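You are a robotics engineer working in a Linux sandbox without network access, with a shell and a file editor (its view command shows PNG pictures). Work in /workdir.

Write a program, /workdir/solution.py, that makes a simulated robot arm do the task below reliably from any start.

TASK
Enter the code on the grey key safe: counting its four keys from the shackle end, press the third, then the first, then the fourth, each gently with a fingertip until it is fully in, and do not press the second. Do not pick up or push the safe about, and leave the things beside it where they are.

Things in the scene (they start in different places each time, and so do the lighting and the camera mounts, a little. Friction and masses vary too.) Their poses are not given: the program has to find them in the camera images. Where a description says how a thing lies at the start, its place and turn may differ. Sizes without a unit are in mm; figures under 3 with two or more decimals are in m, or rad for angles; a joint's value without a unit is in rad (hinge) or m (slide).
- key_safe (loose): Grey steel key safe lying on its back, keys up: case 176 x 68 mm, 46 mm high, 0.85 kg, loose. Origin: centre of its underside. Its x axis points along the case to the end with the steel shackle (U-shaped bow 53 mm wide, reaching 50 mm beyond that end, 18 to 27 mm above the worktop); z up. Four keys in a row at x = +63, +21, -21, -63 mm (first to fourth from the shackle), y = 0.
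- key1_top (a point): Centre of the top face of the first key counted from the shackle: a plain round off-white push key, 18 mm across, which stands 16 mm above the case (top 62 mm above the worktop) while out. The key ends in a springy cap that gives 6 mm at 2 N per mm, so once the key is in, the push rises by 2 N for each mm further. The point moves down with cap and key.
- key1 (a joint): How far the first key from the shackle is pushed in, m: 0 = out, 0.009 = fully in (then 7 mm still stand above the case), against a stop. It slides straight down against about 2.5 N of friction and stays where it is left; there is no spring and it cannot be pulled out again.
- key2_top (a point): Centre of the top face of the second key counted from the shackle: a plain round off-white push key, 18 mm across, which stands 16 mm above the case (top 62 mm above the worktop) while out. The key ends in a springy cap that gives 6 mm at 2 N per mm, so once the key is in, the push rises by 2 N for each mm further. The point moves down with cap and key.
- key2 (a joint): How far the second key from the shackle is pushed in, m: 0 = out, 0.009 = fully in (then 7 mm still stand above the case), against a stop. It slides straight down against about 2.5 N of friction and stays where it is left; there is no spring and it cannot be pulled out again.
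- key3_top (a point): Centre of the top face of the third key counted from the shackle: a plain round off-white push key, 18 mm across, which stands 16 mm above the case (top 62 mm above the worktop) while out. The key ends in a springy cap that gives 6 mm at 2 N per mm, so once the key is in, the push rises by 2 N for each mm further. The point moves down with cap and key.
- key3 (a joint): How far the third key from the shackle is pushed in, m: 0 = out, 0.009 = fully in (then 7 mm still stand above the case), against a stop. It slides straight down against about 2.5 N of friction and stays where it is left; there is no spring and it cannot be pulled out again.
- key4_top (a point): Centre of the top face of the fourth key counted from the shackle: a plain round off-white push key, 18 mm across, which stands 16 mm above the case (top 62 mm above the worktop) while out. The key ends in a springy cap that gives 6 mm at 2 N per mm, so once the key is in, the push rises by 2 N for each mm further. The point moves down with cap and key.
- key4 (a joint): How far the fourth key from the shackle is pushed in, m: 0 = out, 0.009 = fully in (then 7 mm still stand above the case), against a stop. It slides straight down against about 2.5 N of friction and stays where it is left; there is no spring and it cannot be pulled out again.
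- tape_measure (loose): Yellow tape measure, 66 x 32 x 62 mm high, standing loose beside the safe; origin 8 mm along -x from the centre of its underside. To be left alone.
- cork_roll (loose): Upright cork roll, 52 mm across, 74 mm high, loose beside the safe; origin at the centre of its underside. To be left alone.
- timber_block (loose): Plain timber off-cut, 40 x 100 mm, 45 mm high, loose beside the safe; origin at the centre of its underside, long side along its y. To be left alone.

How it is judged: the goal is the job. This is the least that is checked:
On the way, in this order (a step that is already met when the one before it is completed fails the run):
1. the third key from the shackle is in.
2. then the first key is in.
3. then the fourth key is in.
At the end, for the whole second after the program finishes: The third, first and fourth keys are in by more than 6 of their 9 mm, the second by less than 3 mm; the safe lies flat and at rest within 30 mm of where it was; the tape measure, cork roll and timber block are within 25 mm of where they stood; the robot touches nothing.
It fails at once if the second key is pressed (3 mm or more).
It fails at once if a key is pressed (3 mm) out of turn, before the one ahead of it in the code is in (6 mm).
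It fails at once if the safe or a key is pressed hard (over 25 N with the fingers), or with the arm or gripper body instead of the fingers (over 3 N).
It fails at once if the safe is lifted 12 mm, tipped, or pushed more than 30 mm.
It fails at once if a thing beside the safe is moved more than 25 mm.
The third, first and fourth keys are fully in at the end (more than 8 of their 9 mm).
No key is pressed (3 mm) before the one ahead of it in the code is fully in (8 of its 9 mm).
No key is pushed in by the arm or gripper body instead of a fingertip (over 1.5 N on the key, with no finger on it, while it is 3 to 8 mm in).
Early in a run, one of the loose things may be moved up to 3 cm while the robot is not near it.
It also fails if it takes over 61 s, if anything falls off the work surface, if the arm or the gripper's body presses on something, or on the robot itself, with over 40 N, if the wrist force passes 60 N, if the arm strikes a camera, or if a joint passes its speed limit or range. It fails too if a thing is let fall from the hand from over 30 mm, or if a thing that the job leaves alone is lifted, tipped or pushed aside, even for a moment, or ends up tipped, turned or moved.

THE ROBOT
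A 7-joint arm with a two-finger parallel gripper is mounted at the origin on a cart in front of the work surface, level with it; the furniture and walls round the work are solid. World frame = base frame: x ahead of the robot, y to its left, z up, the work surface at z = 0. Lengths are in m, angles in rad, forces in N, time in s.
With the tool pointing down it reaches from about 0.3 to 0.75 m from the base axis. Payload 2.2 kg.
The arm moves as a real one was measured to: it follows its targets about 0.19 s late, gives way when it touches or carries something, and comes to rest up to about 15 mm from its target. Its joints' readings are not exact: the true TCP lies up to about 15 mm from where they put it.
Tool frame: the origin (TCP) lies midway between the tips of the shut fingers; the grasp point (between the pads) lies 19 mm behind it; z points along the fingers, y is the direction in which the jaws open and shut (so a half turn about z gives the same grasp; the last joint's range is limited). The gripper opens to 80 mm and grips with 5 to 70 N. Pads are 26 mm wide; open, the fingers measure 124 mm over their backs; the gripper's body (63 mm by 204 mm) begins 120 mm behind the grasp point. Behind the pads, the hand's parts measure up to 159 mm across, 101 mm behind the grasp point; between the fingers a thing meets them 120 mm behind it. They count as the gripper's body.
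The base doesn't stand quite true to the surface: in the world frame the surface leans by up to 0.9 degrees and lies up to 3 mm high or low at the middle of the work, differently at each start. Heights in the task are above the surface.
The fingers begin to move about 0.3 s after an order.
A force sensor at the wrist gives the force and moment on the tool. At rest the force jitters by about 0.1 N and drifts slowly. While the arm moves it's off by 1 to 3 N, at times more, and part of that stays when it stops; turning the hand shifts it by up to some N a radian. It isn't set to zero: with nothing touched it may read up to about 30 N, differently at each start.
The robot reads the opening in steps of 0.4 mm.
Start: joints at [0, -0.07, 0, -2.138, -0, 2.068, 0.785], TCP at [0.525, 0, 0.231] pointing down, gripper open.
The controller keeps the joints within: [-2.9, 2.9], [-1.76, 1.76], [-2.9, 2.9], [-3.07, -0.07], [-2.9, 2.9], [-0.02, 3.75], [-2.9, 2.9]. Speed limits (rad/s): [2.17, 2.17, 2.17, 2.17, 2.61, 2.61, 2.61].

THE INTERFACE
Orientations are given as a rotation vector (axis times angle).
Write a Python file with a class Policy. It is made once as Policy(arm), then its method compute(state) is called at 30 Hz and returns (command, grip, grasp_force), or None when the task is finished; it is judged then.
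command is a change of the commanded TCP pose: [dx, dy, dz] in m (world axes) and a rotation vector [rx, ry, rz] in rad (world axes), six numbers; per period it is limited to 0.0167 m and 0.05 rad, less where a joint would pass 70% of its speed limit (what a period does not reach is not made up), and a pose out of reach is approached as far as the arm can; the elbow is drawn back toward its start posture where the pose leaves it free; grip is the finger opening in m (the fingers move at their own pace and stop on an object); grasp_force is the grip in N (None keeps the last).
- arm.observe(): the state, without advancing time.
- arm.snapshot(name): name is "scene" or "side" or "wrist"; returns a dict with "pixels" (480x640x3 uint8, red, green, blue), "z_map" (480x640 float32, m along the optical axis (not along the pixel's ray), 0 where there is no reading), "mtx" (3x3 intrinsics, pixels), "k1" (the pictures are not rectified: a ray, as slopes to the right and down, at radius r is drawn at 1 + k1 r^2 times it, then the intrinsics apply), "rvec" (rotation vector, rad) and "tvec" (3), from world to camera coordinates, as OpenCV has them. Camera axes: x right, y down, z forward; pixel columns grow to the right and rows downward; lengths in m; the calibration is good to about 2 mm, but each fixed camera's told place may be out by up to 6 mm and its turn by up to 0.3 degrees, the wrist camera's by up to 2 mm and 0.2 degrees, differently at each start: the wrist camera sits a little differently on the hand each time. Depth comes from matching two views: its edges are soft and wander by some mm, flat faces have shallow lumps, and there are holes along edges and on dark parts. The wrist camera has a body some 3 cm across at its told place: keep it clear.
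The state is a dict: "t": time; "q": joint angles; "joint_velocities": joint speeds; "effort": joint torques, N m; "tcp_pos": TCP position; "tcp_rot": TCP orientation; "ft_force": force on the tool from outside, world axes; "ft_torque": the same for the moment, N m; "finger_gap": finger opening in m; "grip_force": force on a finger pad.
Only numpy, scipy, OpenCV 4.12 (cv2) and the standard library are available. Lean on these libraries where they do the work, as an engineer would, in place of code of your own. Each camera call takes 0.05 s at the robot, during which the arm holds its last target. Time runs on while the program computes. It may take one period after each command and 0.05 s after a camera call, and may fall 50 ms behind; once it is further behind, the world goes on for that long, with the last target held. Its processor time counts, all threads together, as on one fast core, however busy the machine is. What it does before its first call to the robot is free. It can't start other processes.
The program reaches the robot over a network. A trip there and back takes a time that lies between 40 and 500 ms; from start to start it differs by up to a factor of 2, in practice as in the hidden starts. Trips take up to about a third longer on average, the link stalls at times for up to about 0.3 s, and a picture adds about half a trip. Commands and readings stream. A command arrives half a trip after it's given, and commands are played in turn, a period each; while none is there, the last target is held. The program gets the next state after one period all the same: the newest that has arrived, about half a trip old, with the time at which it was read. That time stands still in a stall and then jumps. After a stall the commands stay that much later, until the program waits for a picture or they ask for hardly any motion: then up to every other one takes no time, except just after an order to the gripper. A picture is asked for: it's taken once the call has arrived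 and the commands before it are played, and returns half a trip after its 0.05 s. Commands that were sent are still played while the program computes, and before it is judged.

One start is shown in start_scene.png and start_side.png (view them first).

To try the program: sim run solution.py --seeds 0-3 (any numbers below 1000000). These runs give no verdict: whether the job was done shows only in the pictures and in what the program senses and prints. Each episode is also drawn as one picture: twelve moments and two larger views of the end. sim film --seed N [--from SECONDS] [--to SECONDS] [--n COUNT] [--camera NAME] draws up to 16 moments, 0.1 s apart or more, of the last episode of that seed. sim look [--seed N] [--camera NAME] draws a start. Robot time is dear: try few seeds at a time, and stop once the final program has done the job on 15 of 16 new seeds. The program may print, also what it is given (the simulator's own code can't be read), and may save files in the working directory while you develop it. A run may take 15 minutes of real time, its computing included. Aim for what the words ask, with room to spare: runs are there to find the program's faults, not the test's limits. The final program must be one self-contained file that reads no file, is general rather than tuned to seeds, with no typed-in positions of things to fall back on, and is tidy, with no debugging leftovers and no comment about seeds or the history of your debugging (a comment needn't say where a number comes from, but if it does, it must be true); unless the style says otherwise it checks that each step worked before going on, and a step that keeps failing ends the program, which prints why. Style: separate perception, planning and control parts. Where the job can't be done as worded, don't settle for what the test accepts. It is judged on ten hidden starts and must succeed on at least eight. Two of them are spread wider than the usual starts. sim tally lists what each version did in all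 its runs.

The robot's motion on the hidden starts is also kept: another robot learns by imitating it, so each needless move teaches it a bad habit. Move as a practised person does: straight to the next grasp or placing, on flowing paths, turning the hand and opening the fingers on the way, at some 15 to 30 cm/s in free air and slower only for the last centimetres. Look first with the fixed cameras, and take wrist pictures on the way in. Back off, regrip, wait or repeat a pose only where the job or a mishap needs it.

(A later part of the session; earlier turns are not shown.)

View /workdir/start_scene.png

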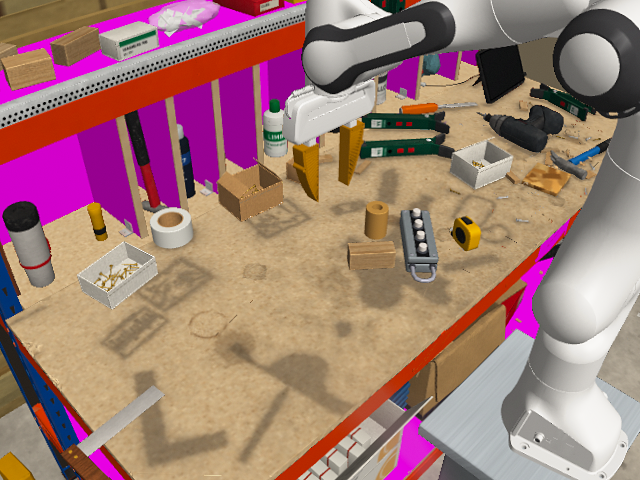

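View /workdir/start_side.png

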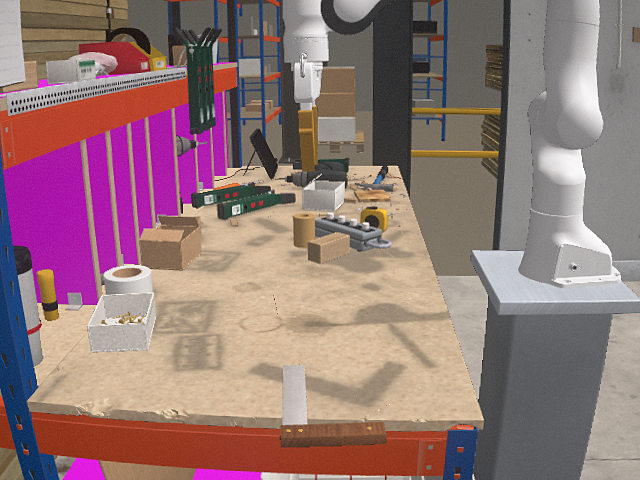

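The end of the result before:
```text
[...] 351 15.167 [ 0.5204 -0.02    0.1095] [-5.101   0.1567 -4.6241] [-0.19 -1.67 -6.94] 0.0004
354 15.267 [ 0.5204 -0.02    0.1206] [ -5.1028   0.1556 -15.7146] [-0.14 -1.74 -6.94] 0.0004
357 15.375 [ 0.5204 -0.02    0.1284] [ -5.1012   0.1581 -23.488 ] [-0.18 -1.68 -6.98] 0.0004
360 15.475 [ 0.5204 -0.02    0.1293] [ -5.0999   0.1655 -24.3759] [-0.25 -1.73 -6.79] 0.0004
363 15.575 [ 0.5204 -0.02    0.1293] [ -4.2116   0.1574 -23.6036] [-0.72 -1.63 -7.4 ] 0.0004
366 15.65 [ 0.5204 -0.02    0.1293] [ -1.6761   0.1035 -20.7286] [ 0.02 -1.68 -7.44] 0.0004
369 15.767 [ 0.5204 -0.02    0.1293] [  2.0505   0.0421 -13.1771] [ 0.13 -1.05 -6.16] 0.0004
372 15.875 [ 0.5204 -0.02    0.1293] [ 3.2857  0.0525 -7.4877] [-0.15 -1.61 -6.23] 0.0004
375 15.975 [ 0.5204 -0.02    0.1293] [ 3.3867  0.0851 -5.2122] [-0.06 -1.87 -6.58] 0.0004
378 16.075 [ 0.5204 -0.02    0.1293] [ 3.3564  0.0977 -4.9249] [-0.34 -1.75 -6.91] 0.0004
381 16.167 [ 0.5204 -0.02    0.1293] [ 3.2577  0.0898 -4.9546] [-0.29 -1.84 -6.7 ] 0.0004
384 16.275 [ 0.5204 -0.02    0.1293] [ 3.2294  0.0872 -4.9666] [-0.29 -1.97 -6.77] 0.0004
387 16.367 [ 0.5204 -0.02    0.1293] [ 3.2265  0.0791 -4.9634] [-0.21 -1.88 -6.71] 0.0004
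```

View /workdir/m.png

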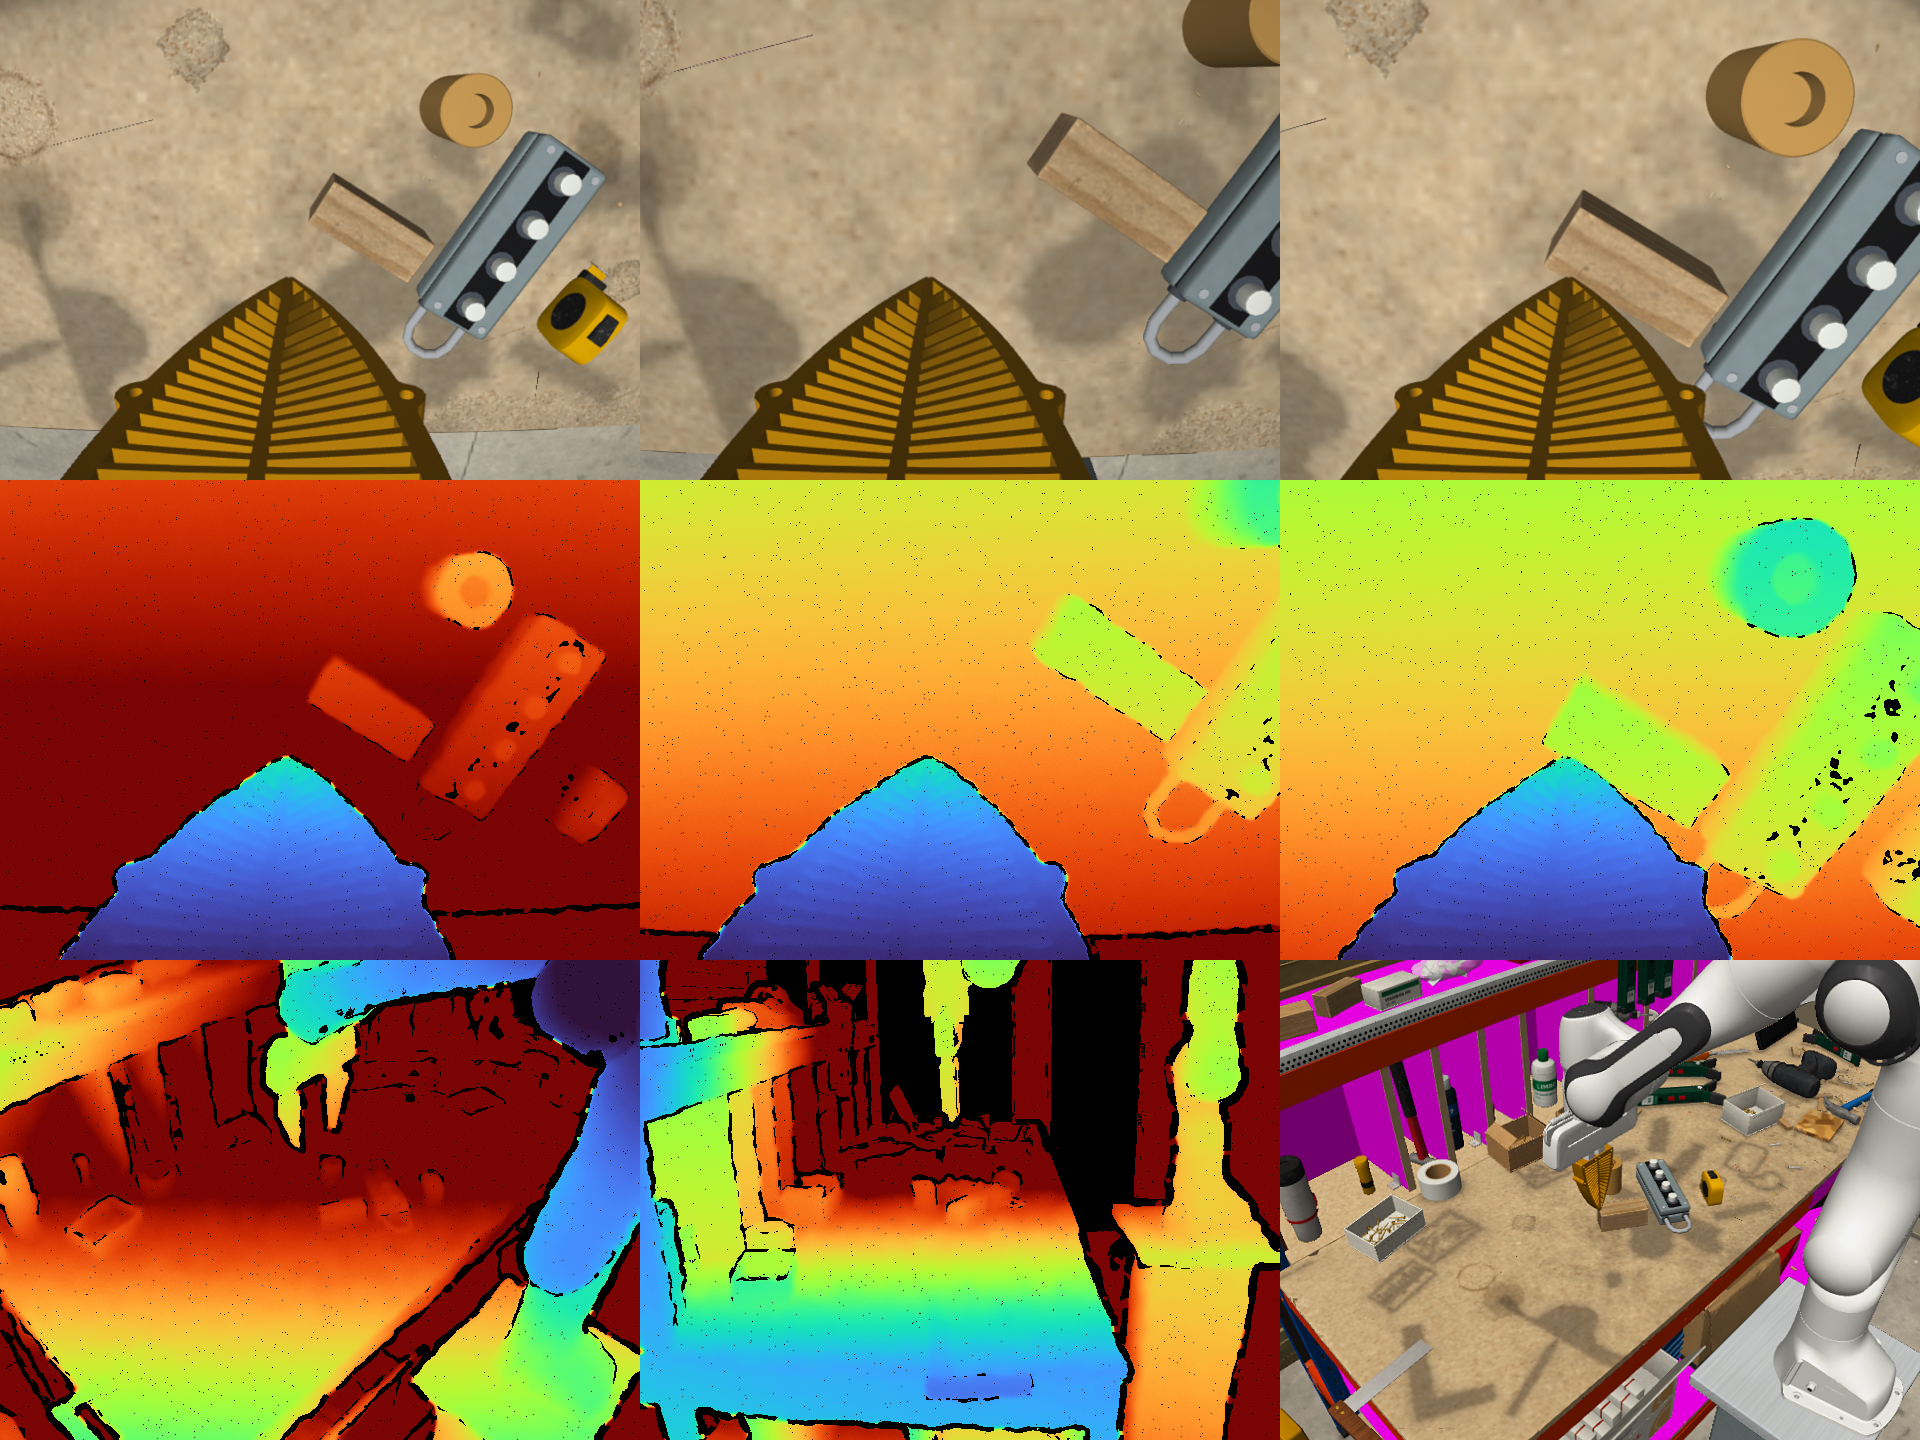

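```bash
cd /workdir; cat > kin.py <<'E'
import numpy as np
from scipy.spatial.transform import Rotation as R
DH=[(0,.333,0),(0,0,-np.pi/2),(0,.316,np.pi/2),(.0825,0,np.pi/2),(-.0825,.384,-np.pi/2),(0,0,np.pi/2),(.088,0,np.pi/2)]
def fk(q,L=.107):
    T=np.eye(4);o=[];z=[]
    for (a,d,al),t in zip(DH,q):
        c,s,ca,sa=np.cos(t),np.sin(t),np.cos(al),np.sin(al)
        T=T@np.array([[c,-s,0,a],[s*ca,c*ca,-sa,-d*sa],[s*sa,c*sa,ca,d*ca],[0,0,0,1]]);o.append(T[:3,3]);z.append(T[:3,2])
    p=T[:3,3]+L*T[:3,2];z=np.array(z)
    return p,T[:3,:3]@R.from_rotvec([0,0,-np.pi/4]).as_matrix(),np.vstack([np.cross(z,p-np.array(o)).T,z.T])
E
cat > v2.py <<'E'
import pickle,cv2,numpy as np
from kin import *
np.set_printoptions(precision=4,suppress=True,linewidth=190)
log,sn=pickle.load(open(f'd/probe0.pkl','rb'))
for i in (0,100,300):
    s=log[i][0];p,Rm,J=fk(s['q'],0);print(Rm.T@(s['tcp_pos']-p),(R.from_matrix(Rm).inv()*R.from_rotvec(s['tcp_rot'])).as_rotvec())
L=(Rm.T@(s['tcp_pos']-p))[2]
q0=np.array([0,-.07,0,-2.138,0,2.068,.785]);tg,Rt,_=fk(q0,L);print(tg,log[0][0]['q']-q0)
tg=log[0][0]['tcp_pos'].copy();Rt=R.from_rotvec(log[0][0]['tcp_rot']).as_matrix()
qd=q0.copy()
for i,(s,c) in enumerate(log):
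    tg=tg+c[:3]
    for _ in range(2):
        p,Rm,J=fk(qd,L);Ji=np.linalg.pinv(J);qd=qd+Ji@np.r_[tg-p,R.from_matrix(Rt@Rm.T).as_rotvec()]+.05*(np.eye(7)-Ji@J)@(q0-qd)
    if i%6==0: print(i,((qd-q0)*1e3).round(0),((s['q']-qd)*1e3).round(1),s['effort'].round(1))
def cloud(p):
    K=p['mtx'];v,u=np.mgrid[:480,:640]
    r=cv2.undistortPoints(np.c_[u.ravel(),v.ravel()].astype('f4')[:,None],K,np.array([p['k1'],0,0,0])).reshape(480,640,2)
    P=np.dstack([r,np.ones((480,640))])*p['z_map'][...,None]
    return (P-np.ravel(p['tvec']))@R.from_rotvec(np.ravel(p['rvec'])).as_matrix()
ims=[]
for k in range(3):
  log,sn=pickle.load(open(f'd/probe{k}.pkl','rb'))
  n,p,a,b=sn[3];P=(cloud(p)-b['tcp_pos'])@R.from_rotvec(b['tcp_rot']).as_matrix()
  m=(p['z_map']>0)&(P[...,2]<.02)
  for z in np.arange(-.06,.01,.006):
    Q=P[m&(abs(P[...,2]-z)<.002)]
    if len(Q):print(k,round(z,3),len(Q),np.percentile(Q[:,0],[5,50,95])*1e3,np.percentile(Q[:,1],[1,50,99])*1e3)
  def proj(p,X): return cv2.projectPoints(np.array(X),p['rvec'],p['tvec'],p['mtx'],np.array([p['k1'],0,0,0]))[0][:,0]
  row=[]
  for idx,h,sc in ((3,40,6),(5,40,6),(6,40,6),(2,120,2)):
    n,p,a,b=sn[idx];Rt=R.from_rotvec(b['tcp_rot']).as_matrix()
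    uv=proj(p,[b['tcp_pos']+Rt@np.array([x,0,0]) for x in (0,.005,.01)]);c=uv[0].round().astype(int)
    im=cv2.resize(p['pixels'][c[1]-h:c[1]+h,c[0]-h:c[0]+h,::-1],None,fx=sc,fy=sc,interpolation=cv2.INTER_CUBIC)
    for w in uv: cv2.circle(im,tuple(((w-c+h+.5)*sc).astype(int).tolist()),3,(255,0,0),-1)
    row.append(im)
  ims.append(np.hstack(row))
cv2.imwrite('m.png',np.vstack(ims))
E
python3 v2.py
```

View /workdir/m.png

```text
[-0.     -0.      0.3123] [0.     0.     0.0004]
[-0.     -0.      0.3123] [ 0.     -0.      0.0004]
[-0.     -0.      0.3123] [ 0.     -0.      0.0004]
[ 0.5251 -0.      0.2311] [ 0.      0.0029  0.     -0.0005 -0.     -0.0004  0.    ]
0 [-0.  3.  0. -0. -0. -0.  0.] [ 0.   0.  -0.   0.  -0.  -0.  -0.4] [ -0.3 -28.3  -0.4  23.    0.6   2.5   0.1]
6 [-0.  3.  0. -0. -0. -0.  0.] [ 0.  -0.  -0.  -0.   0.  -0.  -0.4] [ -0.3 -28.3  -0.4  23.    0.6   2.5   0.1]
12 [-0.  3.  0. -0. -0. -0.  0.] [ 0.  -0.  -0.  -0.   0.  -0.  -0.4] [ -0.3 -28.3  -0.4  23.    0.6   2.5   0.1]
18 [-0.  3.  0. -0. -0. -0.  0.] [ 0.  -0.  -0.  -0.   0.  -0.  -0.4] [ -0.3 -28.3  -0.4  23.    0.6   2.5   0.1]
24 [-0.  3.  0. -0. -0. -0.  0.] [ 0.   0.  -0.  -0.   0.  -0.  -0.4] [ -0.3 -28.3  -0.4  23.    0.6   2.5   0.1]
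30 [-0.  3.  0. -0. -0. -0.  0.] [ 0.  -0.  -0.  -0.   0.  -0.  -0.4] [ -0.3 -28.4  -0.4  23.    0.6   2.5   0.1]
36 [-0.  3.  0. -0. -0. -0.  0.] [ 0.  -0.  -0.  -0.  -0.  -0.  -0.4] [ -0.3 -28.3  -0.4  23.    0.5   2.4   0.1]
42 [-0.  3.  0. -0. -0. -0.  0.] [ 0.  -0.  -0.  -0.   0.  -0.  -0.4] [ -0.3 -28.3  -0.4  23.    0.6   2.5   0. ]
48 [ 1.  2.  1. -7.  0.  5.  3.] [-1.   1.1 -1.2  6.4 -0.1 -5.3 -2.5] [ -0.3 -28.3  -0.4  23.    0.5   2.5   0.1]
54 [ 11.  -7.  13. -68.   1.  57.  24.] [-11.3  10.1 -12.9  67.9  -1.3 -57.9 -23.9] [ -0.3 -28.3  -0.4  23.    0.5   2.5   0.1]
60 [  31.  -13.   36. -172.    4.  156.   65.] [ -31.3   15.6  -36.1  169.2   -4.1 -156.   -65.2] [  0.7 -27.8   0.7  21.9   0.6   2.9   0.2]
66 [  51.   -5.   58. -254.    6.  245.  105.] [ -44.8    7.8  -53.5  216.7   -6.5 -221.3  -98.4] [  1.6 -27.4   1.7  21.1   0.8   3.1   0.4]
72 [  58.    1.   67. -282.    7.  280.  120.] [ -33.1    1.5  -43.   159.1   -7.1 -173.5  -79.2] [  0.7 -27.4   0.7  21.6   0.9   3.2   0.3]
78 [  59.    2.   67. -283.    7.  281.  121.] [-10.    2.5 -23.1  71.5  -7.1 -87.  -38.9] [ -0.3 -27.4  -0.2  22.4   0.9   3.4   0.3]
84 [  59.    2.   67. -283.    7.  281.  121.] [  8.3   4.9 -13.1  12.6  -7.1 -28.6 -11.4] [ -0.4 -27.2  -0.3  21.9   0.8   3.4   0.3]
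90 [  59.    2.   67. -283.    7.  281.  121.] [  9.3   4.9 -13.    7.9  -7.1 -22.3  -9.5] [  0.1 -26.8  -0.3  20.9   0.8   3.2   0.3]
96 [  59.    2.   67. -283.    7.  281.  121.] [  9.3   4.9 -13.    7.9  -7.1 -21.5  -9.3] [  0.3 -26.8  -0.4  21.    0.7   3.2   0.3]
102 [  59.    2.   67. -283.    7.  281.  121.] [  9.2   4.9 -13.    7.9  -7.1 -21.5  -9.2] [  0.4 -26.8  -0.6  21.    0.7   3.2   0.3]
108 [  59.    2.   67. -283.    7.  281.  121.] [  9.3   4.9 -13.    7.9  -7.1 -21.5  -9.1] [  0.5 -26.8  -0.8  21.    0.8   3.2   0.3]
114 [  59.    2.   67. -283.    7.  281.  121.] [  9.6   4.9 -13.    7.9  -7.1 -21.5  -8.8] [  0.6 -26.8  -1.   21.    0.8   3.2   0.3]
120 [  59.    2.   67. -283.    7.  281.  121.] [ 10.9   4.9 -13.1   8.   -7.1 -21.5  -7.9] [  0.5 -26.8  -1.2  21.    0.7   3.2   0.3]
126 [  42.   -4.   47. -289.    5.  282.   85.] [ 32.9  10.1   1.5  14.1  -5.4 -22.4  27.6] [  0.5 -26.8  -1.1  20.9   0.7   3.2   0.3]
132 [   0.   -9.   -0. -295.   -0.  283.    0.] [ 74.6  15.2  48.1  20.3   0.  -23.3 112.7] [  0.  -26.8  -1.7  20.9   0.6   3.2   0.2]
138 [ -23.   -7.  -26. -293.   -3.  282.  -46.] [ 97.3  13.7  52.2  18.3   3.1 -23.  151.7] [ -2.9 -27.2  -2.8  20.4   0.2   3.2  -0.4]
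144 [ -23.   -7.  -27. -293.   -3.  282.  -48.] [ 74.   13.6   3.   16.8   3.2 -23.   86.5] [ -1.  -27.4  -0.8  20.5  -0.    3.2  -0.3]
150 [ -23.   -7.  -27. -293.   -3.  282.  -48.] [ 35.4  13.6 -29.9  16.7   3.2 -23.   22.3] [  1.4 -27.3   1.4  20.5  -0.    3.2  -0.3]
156 [ -23.   -7.  -27. -293.   -3.  282.  -48.] [ 29.1  13.6 -31.9  16.7   3.2 -23.   13.8] [  0.2 -27.3   0.5  20.5   0.    3.2  -0.3]
162 [ -23.   -7.  -27. -293.   -3.  282.  -48.] [ 29.1  13.6 -31.9  16.7   3.2 -23.   13.6] [  0.  -27.3   0.7  20.5   0.    3.2  -0.3]
168 [ -23.   -7.  -27. -293.   -3.  282.  -48.] [ 29.1  13.6 -31.6  16.7   3.2 -23.   13.6] [ -0.2 -27.3   0.7  20.5   0.    3.2  -0.3]
174 [ -23.   -7.  -27. -293.   -3.  282.  -48.] [ 29.1  13.6 -30.3  16.7   3.2 -23.   13.6] [ -0.5 -27.3   0.7  20.6   0.1   3.2  -0.3]
180 [ -23.   -7.  -27. -293.   -3.  282.  -48.] [ 29.1  13.6 -29.3  16.7   3.2 -23.   13.6] [ -0.7 -27.3   0.7  20.5   0.1   3.2  -0.3]
186 [ -23.   -7.  -27. -293.   -3.  282.  -48.] [ 29.1  13.4 -28.4  16.5   3.2 -23.   13.6] [ -0.9 -27.3   0.7  20.6   0.1   3.2  -0.3]
192 [ -23.   28.  -26. -252.   -2.  276.  -47.] [ 27.4 -21.1 -26.6 -24.6   1.8 -16.4  13.3] [ -1.1 -27.3   0.7  20.6   0.1   3.2  -0.3]
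198 [ -22.   93.  -24. -172.    1.  260.  -47.] [  26.4  -86.1  -27.9 -105.    -0.5   -0.7   12.8] [ -1.1 -27.    0.7  21.1   0.2   3.3  -0.3]
204 [ -23.  108.  -23. -152.    1.  256.  -47.] [  25.7  -98.5  -26.8 -118.4   -1.     6.1   12.6] [ -1.1 -25.4   0.7  23.    0.2   3.2  -0.2]
210 [ -24.  108.  -23. -152.    1.  256.  -47.] [ 25.4 -60.9 -24.3 -66.2  -0.9   6.1  12.6] [ -1.2 -27.    0.6  21.6   0.4   2.6  -0.2]
216 [ -24.  108.  -23. -152.    1.  256.  -47.] [ 24.3 -18.1 -22.5 -22.6  -0.9   6.1  12.6] [ -1.1 -29.9   0.7  21.9   0.4   2.6  -0.2]
222 [ -24.  108.  -22. -152.    1.  256.  -47.] [ 23.1  -8.4 -21.5 -15.9  -0.9   6.1  12.5] [ -1.1 -29.8   0.7  22.2   0.4   2.6  -0.2]
228 [ -24.  108.  -22. -152.    1.  256.  -47.] [ 21.4  -8.3 -19.8 -15.3  -0.9   6.1  12.5] [ -1.2 -29.7   0.7  22.1   0.4   2.5  -0.2]
234 [ -24.  108.  -22. -152.    1.  256.  -47.] [ 19.9  -8.3 -18.2 -15.2  -0.9   6.1  12.5] [ -1.2 -29.7   0.7  22.2   0.4   2.5  -0.2]
240 [ -24.  108.  -22. -152.    1.  256.  -47.] [ 18.5  -8.4 -16.9 -15.2  -0.9   6.1  12.5] [ -1.1 -29.7   0.7  22.2   0.4   2.6  -0.3]
246 [ -24.  108.  -22. -152.    1.  256.  -47.] [ 17.1  -8.4 -15.4 -15.2  -0.9   6.1  12.5] [ -1.2 -29.7   0.7  22.2   0.4   2.6  -0.2]
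252 [ -23.  112.  -21. -147.    1.  255.  -43.] [ 12.  -12.4 -13.5 -20.5  -1.    7.3   9.4] [ -1.1 -29.7   0.7  22.2   0.4   2.6  -0.2]
258 [ -20.  118.  -18. -139.    1.  253.  -39.] [  9.5 -18.7 -15.8 -28.5  -1.    9.1   4.6] [ -1.1 -29.7   0.7  22.2   0.4   2.6  -0.2]
264 [ -20.  118.  -18. -139.    1.  253.  -39.] [  9.4 -18.5 -14.1 -27.1  -1.    9.1   4.6] [ -0.8 -29.3   0.9  22.3   0.4   2.5  -0.1]
270 [ -20.  118.  -18. -139.    1.  253.  -39.] [  9.5 -15.4  -9.7 -21.6  -1.    9.1   4.6] [ -1.1 -29.5   0.5  22.    0.4   2.5   0. ]
276 [ -20.  118.  -18. -139.    1.  253.  -39.] [  9.5 -12.8  -8.8 -19.1  -1.    9.1   4.6] [ -1.1 -29.7   0.6  22.2   0.5   2.5  -0. ]
282 [ -20.  118.  -18. -139.    1.  253.  -39.] [  9.5 -12.3  -8.8 -18.9  -1.    9.1   4.6] [ -1.1 -29.6   0.7  22.2   0.4   2.4  -0. ]
288 [ -20.  118.  -18. -139.    1.  253.  -39.] [  9.5 -12.4  -8.8 -18.9  -1.    9.1   4.6] [ -1.2 -29.6   0.7  22.2   0.5   2.4   0. ]
294 [ -20.  122.  -18. -141.    1.  259.  -39.] [  9.5 -15.9  -8.7 -17.   -1.1   3.7   4.7] [ -1.2 -29.6   0.7  22.2   0.4   2.4  -0. ]
300 [ -20.  134.  -18. -147.    1.  277.  -39.] [  9.2 -28.   -8.4 -11.   -1.4 -14.4   4.9] [ -1.2 -29.6   0.7  22.2   0.5   2.5  -0.1]
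306 [ -21.  149.  -18. -154.    2.  299.  -39.] [  9.  -41.8  -8.2  -4.1  -1.8 -36.9   5.2] [ -1.2 -29.2   0.7  21.8   0.4   2.7  -0. ]
312 [ -21.  159.  -17. -157.    2.  313.  -39.] [  8.8 -42.2  -8.1  -0.1  -2.1 -50.6   5.3] [ -1.2 -29.4   0.7  21.4   0.5   3.3  -0. ]
318 [ -21.  161.  -17. -158.    2.  315.  -39.] [  8.6 -26.7  -7.9   0.5  -2.1 -39.8   5.3] [ -1.2 -30.2   0.7  20.9   0.5   3.3  -0. ]
324 [ -21.  161.  -17. -158.    2.  315.  -39.] [  8.3  -9.2  -7.6   0.5  -2.1 -24.6   5.3] [ -1.2 -31.2   0.7  20.9   0.4   3.2   0. ]
330 [ -21.  161.  -17. -158.    2.  315.  -39.] [  8.1  -4.1  -7.4   0.5  -2.1 -20.5   5.3] [ -1.2 -31.    0.7  20.8   0.4   3.3  -0. ]
336 [ -21.  161.  -17. -158.    2.  315.  -39.] [  7.8  -4.1  -7.1   0.5  -2.  -20.2   5.3] [ -1.2 -31.    0.7  20.8   0.4   3.2  -0. ]
342 [ -21.  161.  -17. -158.    2.  315.  -39.] [  7.5  -4.1  -6.8   0.5  -2.  -20.1   5.3] [ -1.2 -31.    0.7  20.8   0.5   3.2  -0. ]
348 [ -21.  161.  -17. -158.    2.  315.  -39.] [  7.2  -3.8  -6.5   0.4  -2.  -19.8   5.3] [ -1.2 -30.9   0.7  20.8   0.4   3.3  -0. ]
354 [ -21.  133.  -17. -146.    1.  275.  -39.] [  6.5  24.4  -5.8 -11.6  -1.3  20.5   4.8] [ -1.2 -31.    0.7  20.8   0.4   3.2  -0.1]
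360 [ -21.  118.  -18. -139.    1.  253.  -39.] [  6.1  38.8  -5.4 -18.9  -1.   42.1   4.6] [ -1.2 -32.    0.7  21.5   0.4   3.2  -0. ]
366 [ -20.  118.  -18. -139.    1.  253.  -39.] [  5.8  35.8  -5.  -13.7  -1.   42.1   4.6] [ -1.2 -34.    0.7  22.3   0.4   1.9  -0. ]
372 [ -20.  118.  -18. -139.    1.  253.  -39.] [ 5.5 15.5 -4.6 -4.4 -1.  28.1  4.6] [ -1.1 -31.3   0.7  21.4   0.4   1.8  -0. ]
378 [ -20.  118.  -18. -139.    1.  253.  -39.] [ 5.2 10.1 -4.3 -4.4 -1.  24.6  4.6] [ -1.2 -31.8   0.7  21.6   0.4   1.9  -0. ]
384 [ -20.  118.  -18. -139.    1.  253.  -39.] [ 5.  10.1 -4.1 -4.4 -1.  24.2  4.6] [ -1.2 -31.7   0.7  21.6   0.4   1.9  -0. ]
0 -0.06 1379 [ 8.7769 10.6407 11.7053] [-33.6882   2.038   31.3078]
0 -0.054 1129 [ 8.4922 10.4195 11.5743] [-39.4062   0.9208  32.7538]
0 -0.048 876 [ 8.3374 10.1892 11.6085] [-28.9632   1.6571  28.5798]
0 -0.042 774 [ 7.7307 10.1691 11.6107] [-36.0237   2.7509  37.8069]
0 -0.036 533 [ 7.3294 10.3482 11.7121] [-44.4878   1.0359  26.9831]
0 -0.03 524 [ 7.9318 10.3135 11.7908] [-25.6508   2.3686  24.68  ]
0 -0.024 454 [ 5.746  10.2822 12.009 ] [-30.0838   2.972   27.9843]
0 -0.018 315 [ 7.0126 10.3247 12.0769] [-26.0272  -0.9267  17.9338]
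0 -0.012 155 [-2.0272 10.5743 11.988 ] [-35.3755   0.8425  23.2419]
0 -0.006 150 [-4.7459 10.1925 11.74  ] [-70.6803   2.7029  49.7271]
0 -0.0 46 [-55.9332   3.3478  10.3561] [-78.9306  -0.7941  63.5621]
0 0.006 23 [-64.9965   2.2646   8.3004] [-84.7937  -1.019   70.9156]
1 -0.06 1281 [10.2207 11.9223 13.0195] [-38.7546   1.578   32.8073]
1 -0.054 1197 [10.084  11.823  13.1381] [-28.5386   2.1259  29.5011]
1 -0.048 921 [ 9.8168 11.7774 13.2688] [-30.7145   1.7178  28.3647]
1 -0.042 689 [ 9.452  11.4894 13.0491] [-37.159    1.2252  31.7679]
1 -0.036 573 [ 8.7195 11.5681 12.9827] [-24.1761   2.729   32.019 ]
1 -0.03 521 [ 9.0658 11.7549 13.3321] [-24.7085   0.6183  25.9667]
1 -0.024 385 [ 9.0242 11.7234 13.3704] [-27.6285   1.6863  23.2574]
1 -0.018 350 [ 8.8405 11.7331 13.1269] [-31.9683   1.6824  28.5333]
1 -0.012 132 [ 2.3047 11.9653 13.0192] [-31.4813   1.1759  24.0363]
1 -0.006 99 [ 4.1012 11.4419 12.7093] [-33.0484   1.8533  28.6472]
1 -0.0 28 [-8.3162  9.5092 11.7627] [-13.2427   3.4469  53.2387]
1 0.006 13 [-22.3424   5.0891  10.1427] [-25.6268  -0.5994  58.2107]
2 -0.06 1353 [ 9.2014 11.0651 12.1519] [-35.2123   1.7774  32.2516]
2 -0.054 1115 [ 8.8431 10.7967 12.0072] [-36.6695   0.1662  33.8442]
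2 -0.048 892 [ 8.6213 10.6812 11.9389] [-31.4527  -0.0193  33.761 ]
2 -0.042 757 [ 8.5175 10.5457 12.1058] [-36.3436  -1.4305  34.7725]
2 -0.036 595 [ 7.3164 10.705  12.1789] [-45.8423   0.5016  27.3461]
2 -0.03 515 [ 7.2674 10.8082 12.1581] [-31.3087   1.1334  37.7051]
2 -0.024 414 [ 5.9588 10.7585 12.2091] [-31.2339  -0.4638  35.5858]
2 -0.018 318 [ 7.1451 10.6445 12.207 ] [-34.986    0.0779  30.1954]
2 -0.012 149 [-3.3605 10.8479 12.1232] [-25.9745   0.4087  56.2548]
2 -0.006 139 [-7.6873 10.4165 11.6706] [-32.4257   0.1813  41.7425]
2 -0.0 34 [-20.9809   7.1241  10.125 ] [-56.964   -2.5154  43.4644]
2 0.006 19 [-69.1656   5.0076   7.9792] [-102.3867   -6.2561   56.4469]
```

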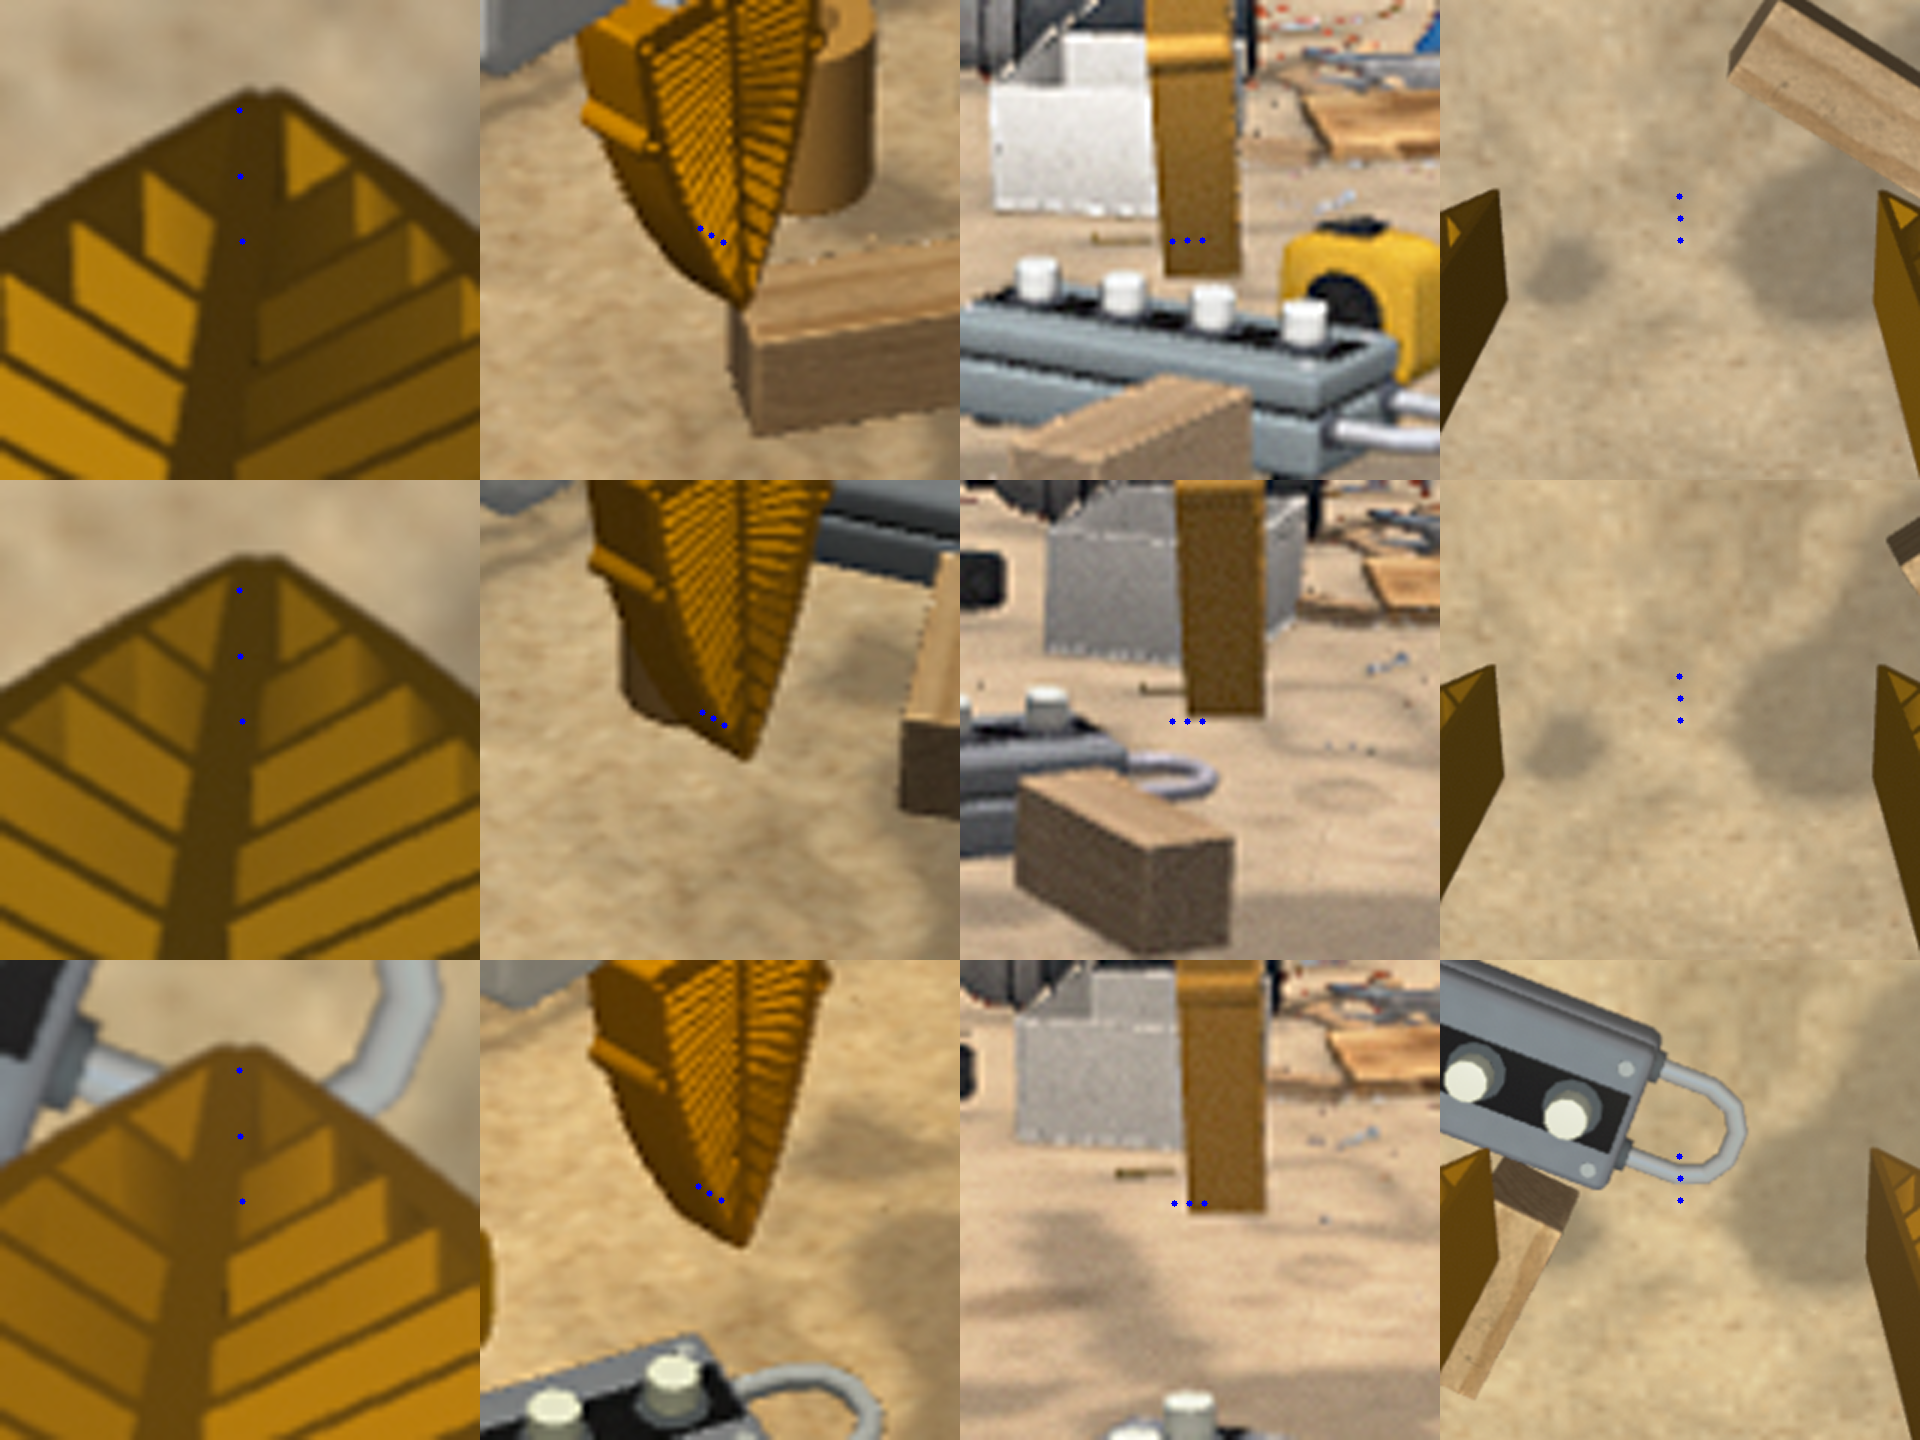

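```bash
cd /workdir; for s in $(seq 10 29); do sim look --seed $s --camera scene; done | tail -1; ls pics | tr '\n' ' '; cat > v3.py <<'E'
import pickle,cv2,numpy as np,glob
from kin import *
exec(open('v2.py').read().split("def cloud")[1].split("ims=[]")[0].join(["def cloud",""]))
fs=sorted(glob.glob('pics/look_*.png'),key=lambda f:int(f.split('_')[1][:-4]))[-20:]
im=[cv2.imread(f)[110:390,170:554] for f in fs]
cv2.imwrite('m.png',np.vstack([np.hstack(im[i:i+5]) for i in range(0,20,5)]))
rows=[]
for k in range(3):
  log,sn=pickle.load(open(f'd/probe{k}.pkl','rb'));row=[]
  for i in (0,1,2,3,5,9):
    p=sn[i][1];P=cloud(p);ok=(p['z_map']>0)
    if i<2 and k==0:
      for z in np.arange(.1,.6,.05):
        Q=P[ok&(abs(P[...,2]-z)<.025)&(abs(P[...,1])<.3)&(P[...,0]>.66)]
        if len(Q)>10:print(i,round(z,2),np.percentile(Q[:,0],[1,10,50]).round(3))
    ok&=P[...,2]<.1;Q=P[ok];c=p['pixels'][ok][:,::-1];o=np.argsort(Q[:,2]);Q=Q[o];c=c[o]
    I=np.zeros((250,320,3),'u1');r=((.78-Q[:,0])/.002).astype(int);u=((.32-Q[:,1])/.002).astype(int);m=(r>=0)&(r<250)&(u>=0)&(u<320);I[r[m],u[m]]=c[m]
    I[::25,::2]=255;I[::2,10::25]=255;row.append(I)
  rows.append(np.hstack(row))
cv2.imwrite('m2.png',np.vstack(rows))
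E
python3 v3.py
```

View /workdir/m.png

View /workdir/m2.png

```text
picture: /workdir/pics/look_27.png
film_3_1.png film_3_2.png film_3_3.png look_1.png look_10.png look_11.png look_12.png look_13.png look_14.png look_15.png look_16.png look_17.png look_18.png look_19.png look_2.png look_20.png look_21.png look_22.png look_23.png look_24.png look_25.png look_26.png look_27.png look_3.png look_4.png look_5.png look_6.png look_7.png look_8.png look_9.png 0 0.1 [0.908 0.918 0.98 ]
0 0.15 [0.906 0.918 0.985]
0 0.2 [0.907 0.915 0.98 ]
0 0.25 [0.906 0.914 0.955]
0 0.3 [0.891 0.899 0.916]
0 0.35 [0.883 0.889 0.894]
0 0.4 [0.877 0.881 0.895]
0 0.45 [0.913 0.925 0.959]
1 0.1 [0.918 0.924 0.946]
1 0.15 [0.919 0.924 0.951]
1 0.2 [0.92  0.925 0.952]
1 0.25 [0.918 0.924 0.949]
1 0.3 [0.901 0.91  0.933]
1 0.35 [0.895 0.897 0.9  ]
1 0.4 [0.885 0.887 0.894]
1 0.45 [0.927 0.934 0.955]
1 0.5 [0.984 0.988 1.021]
```

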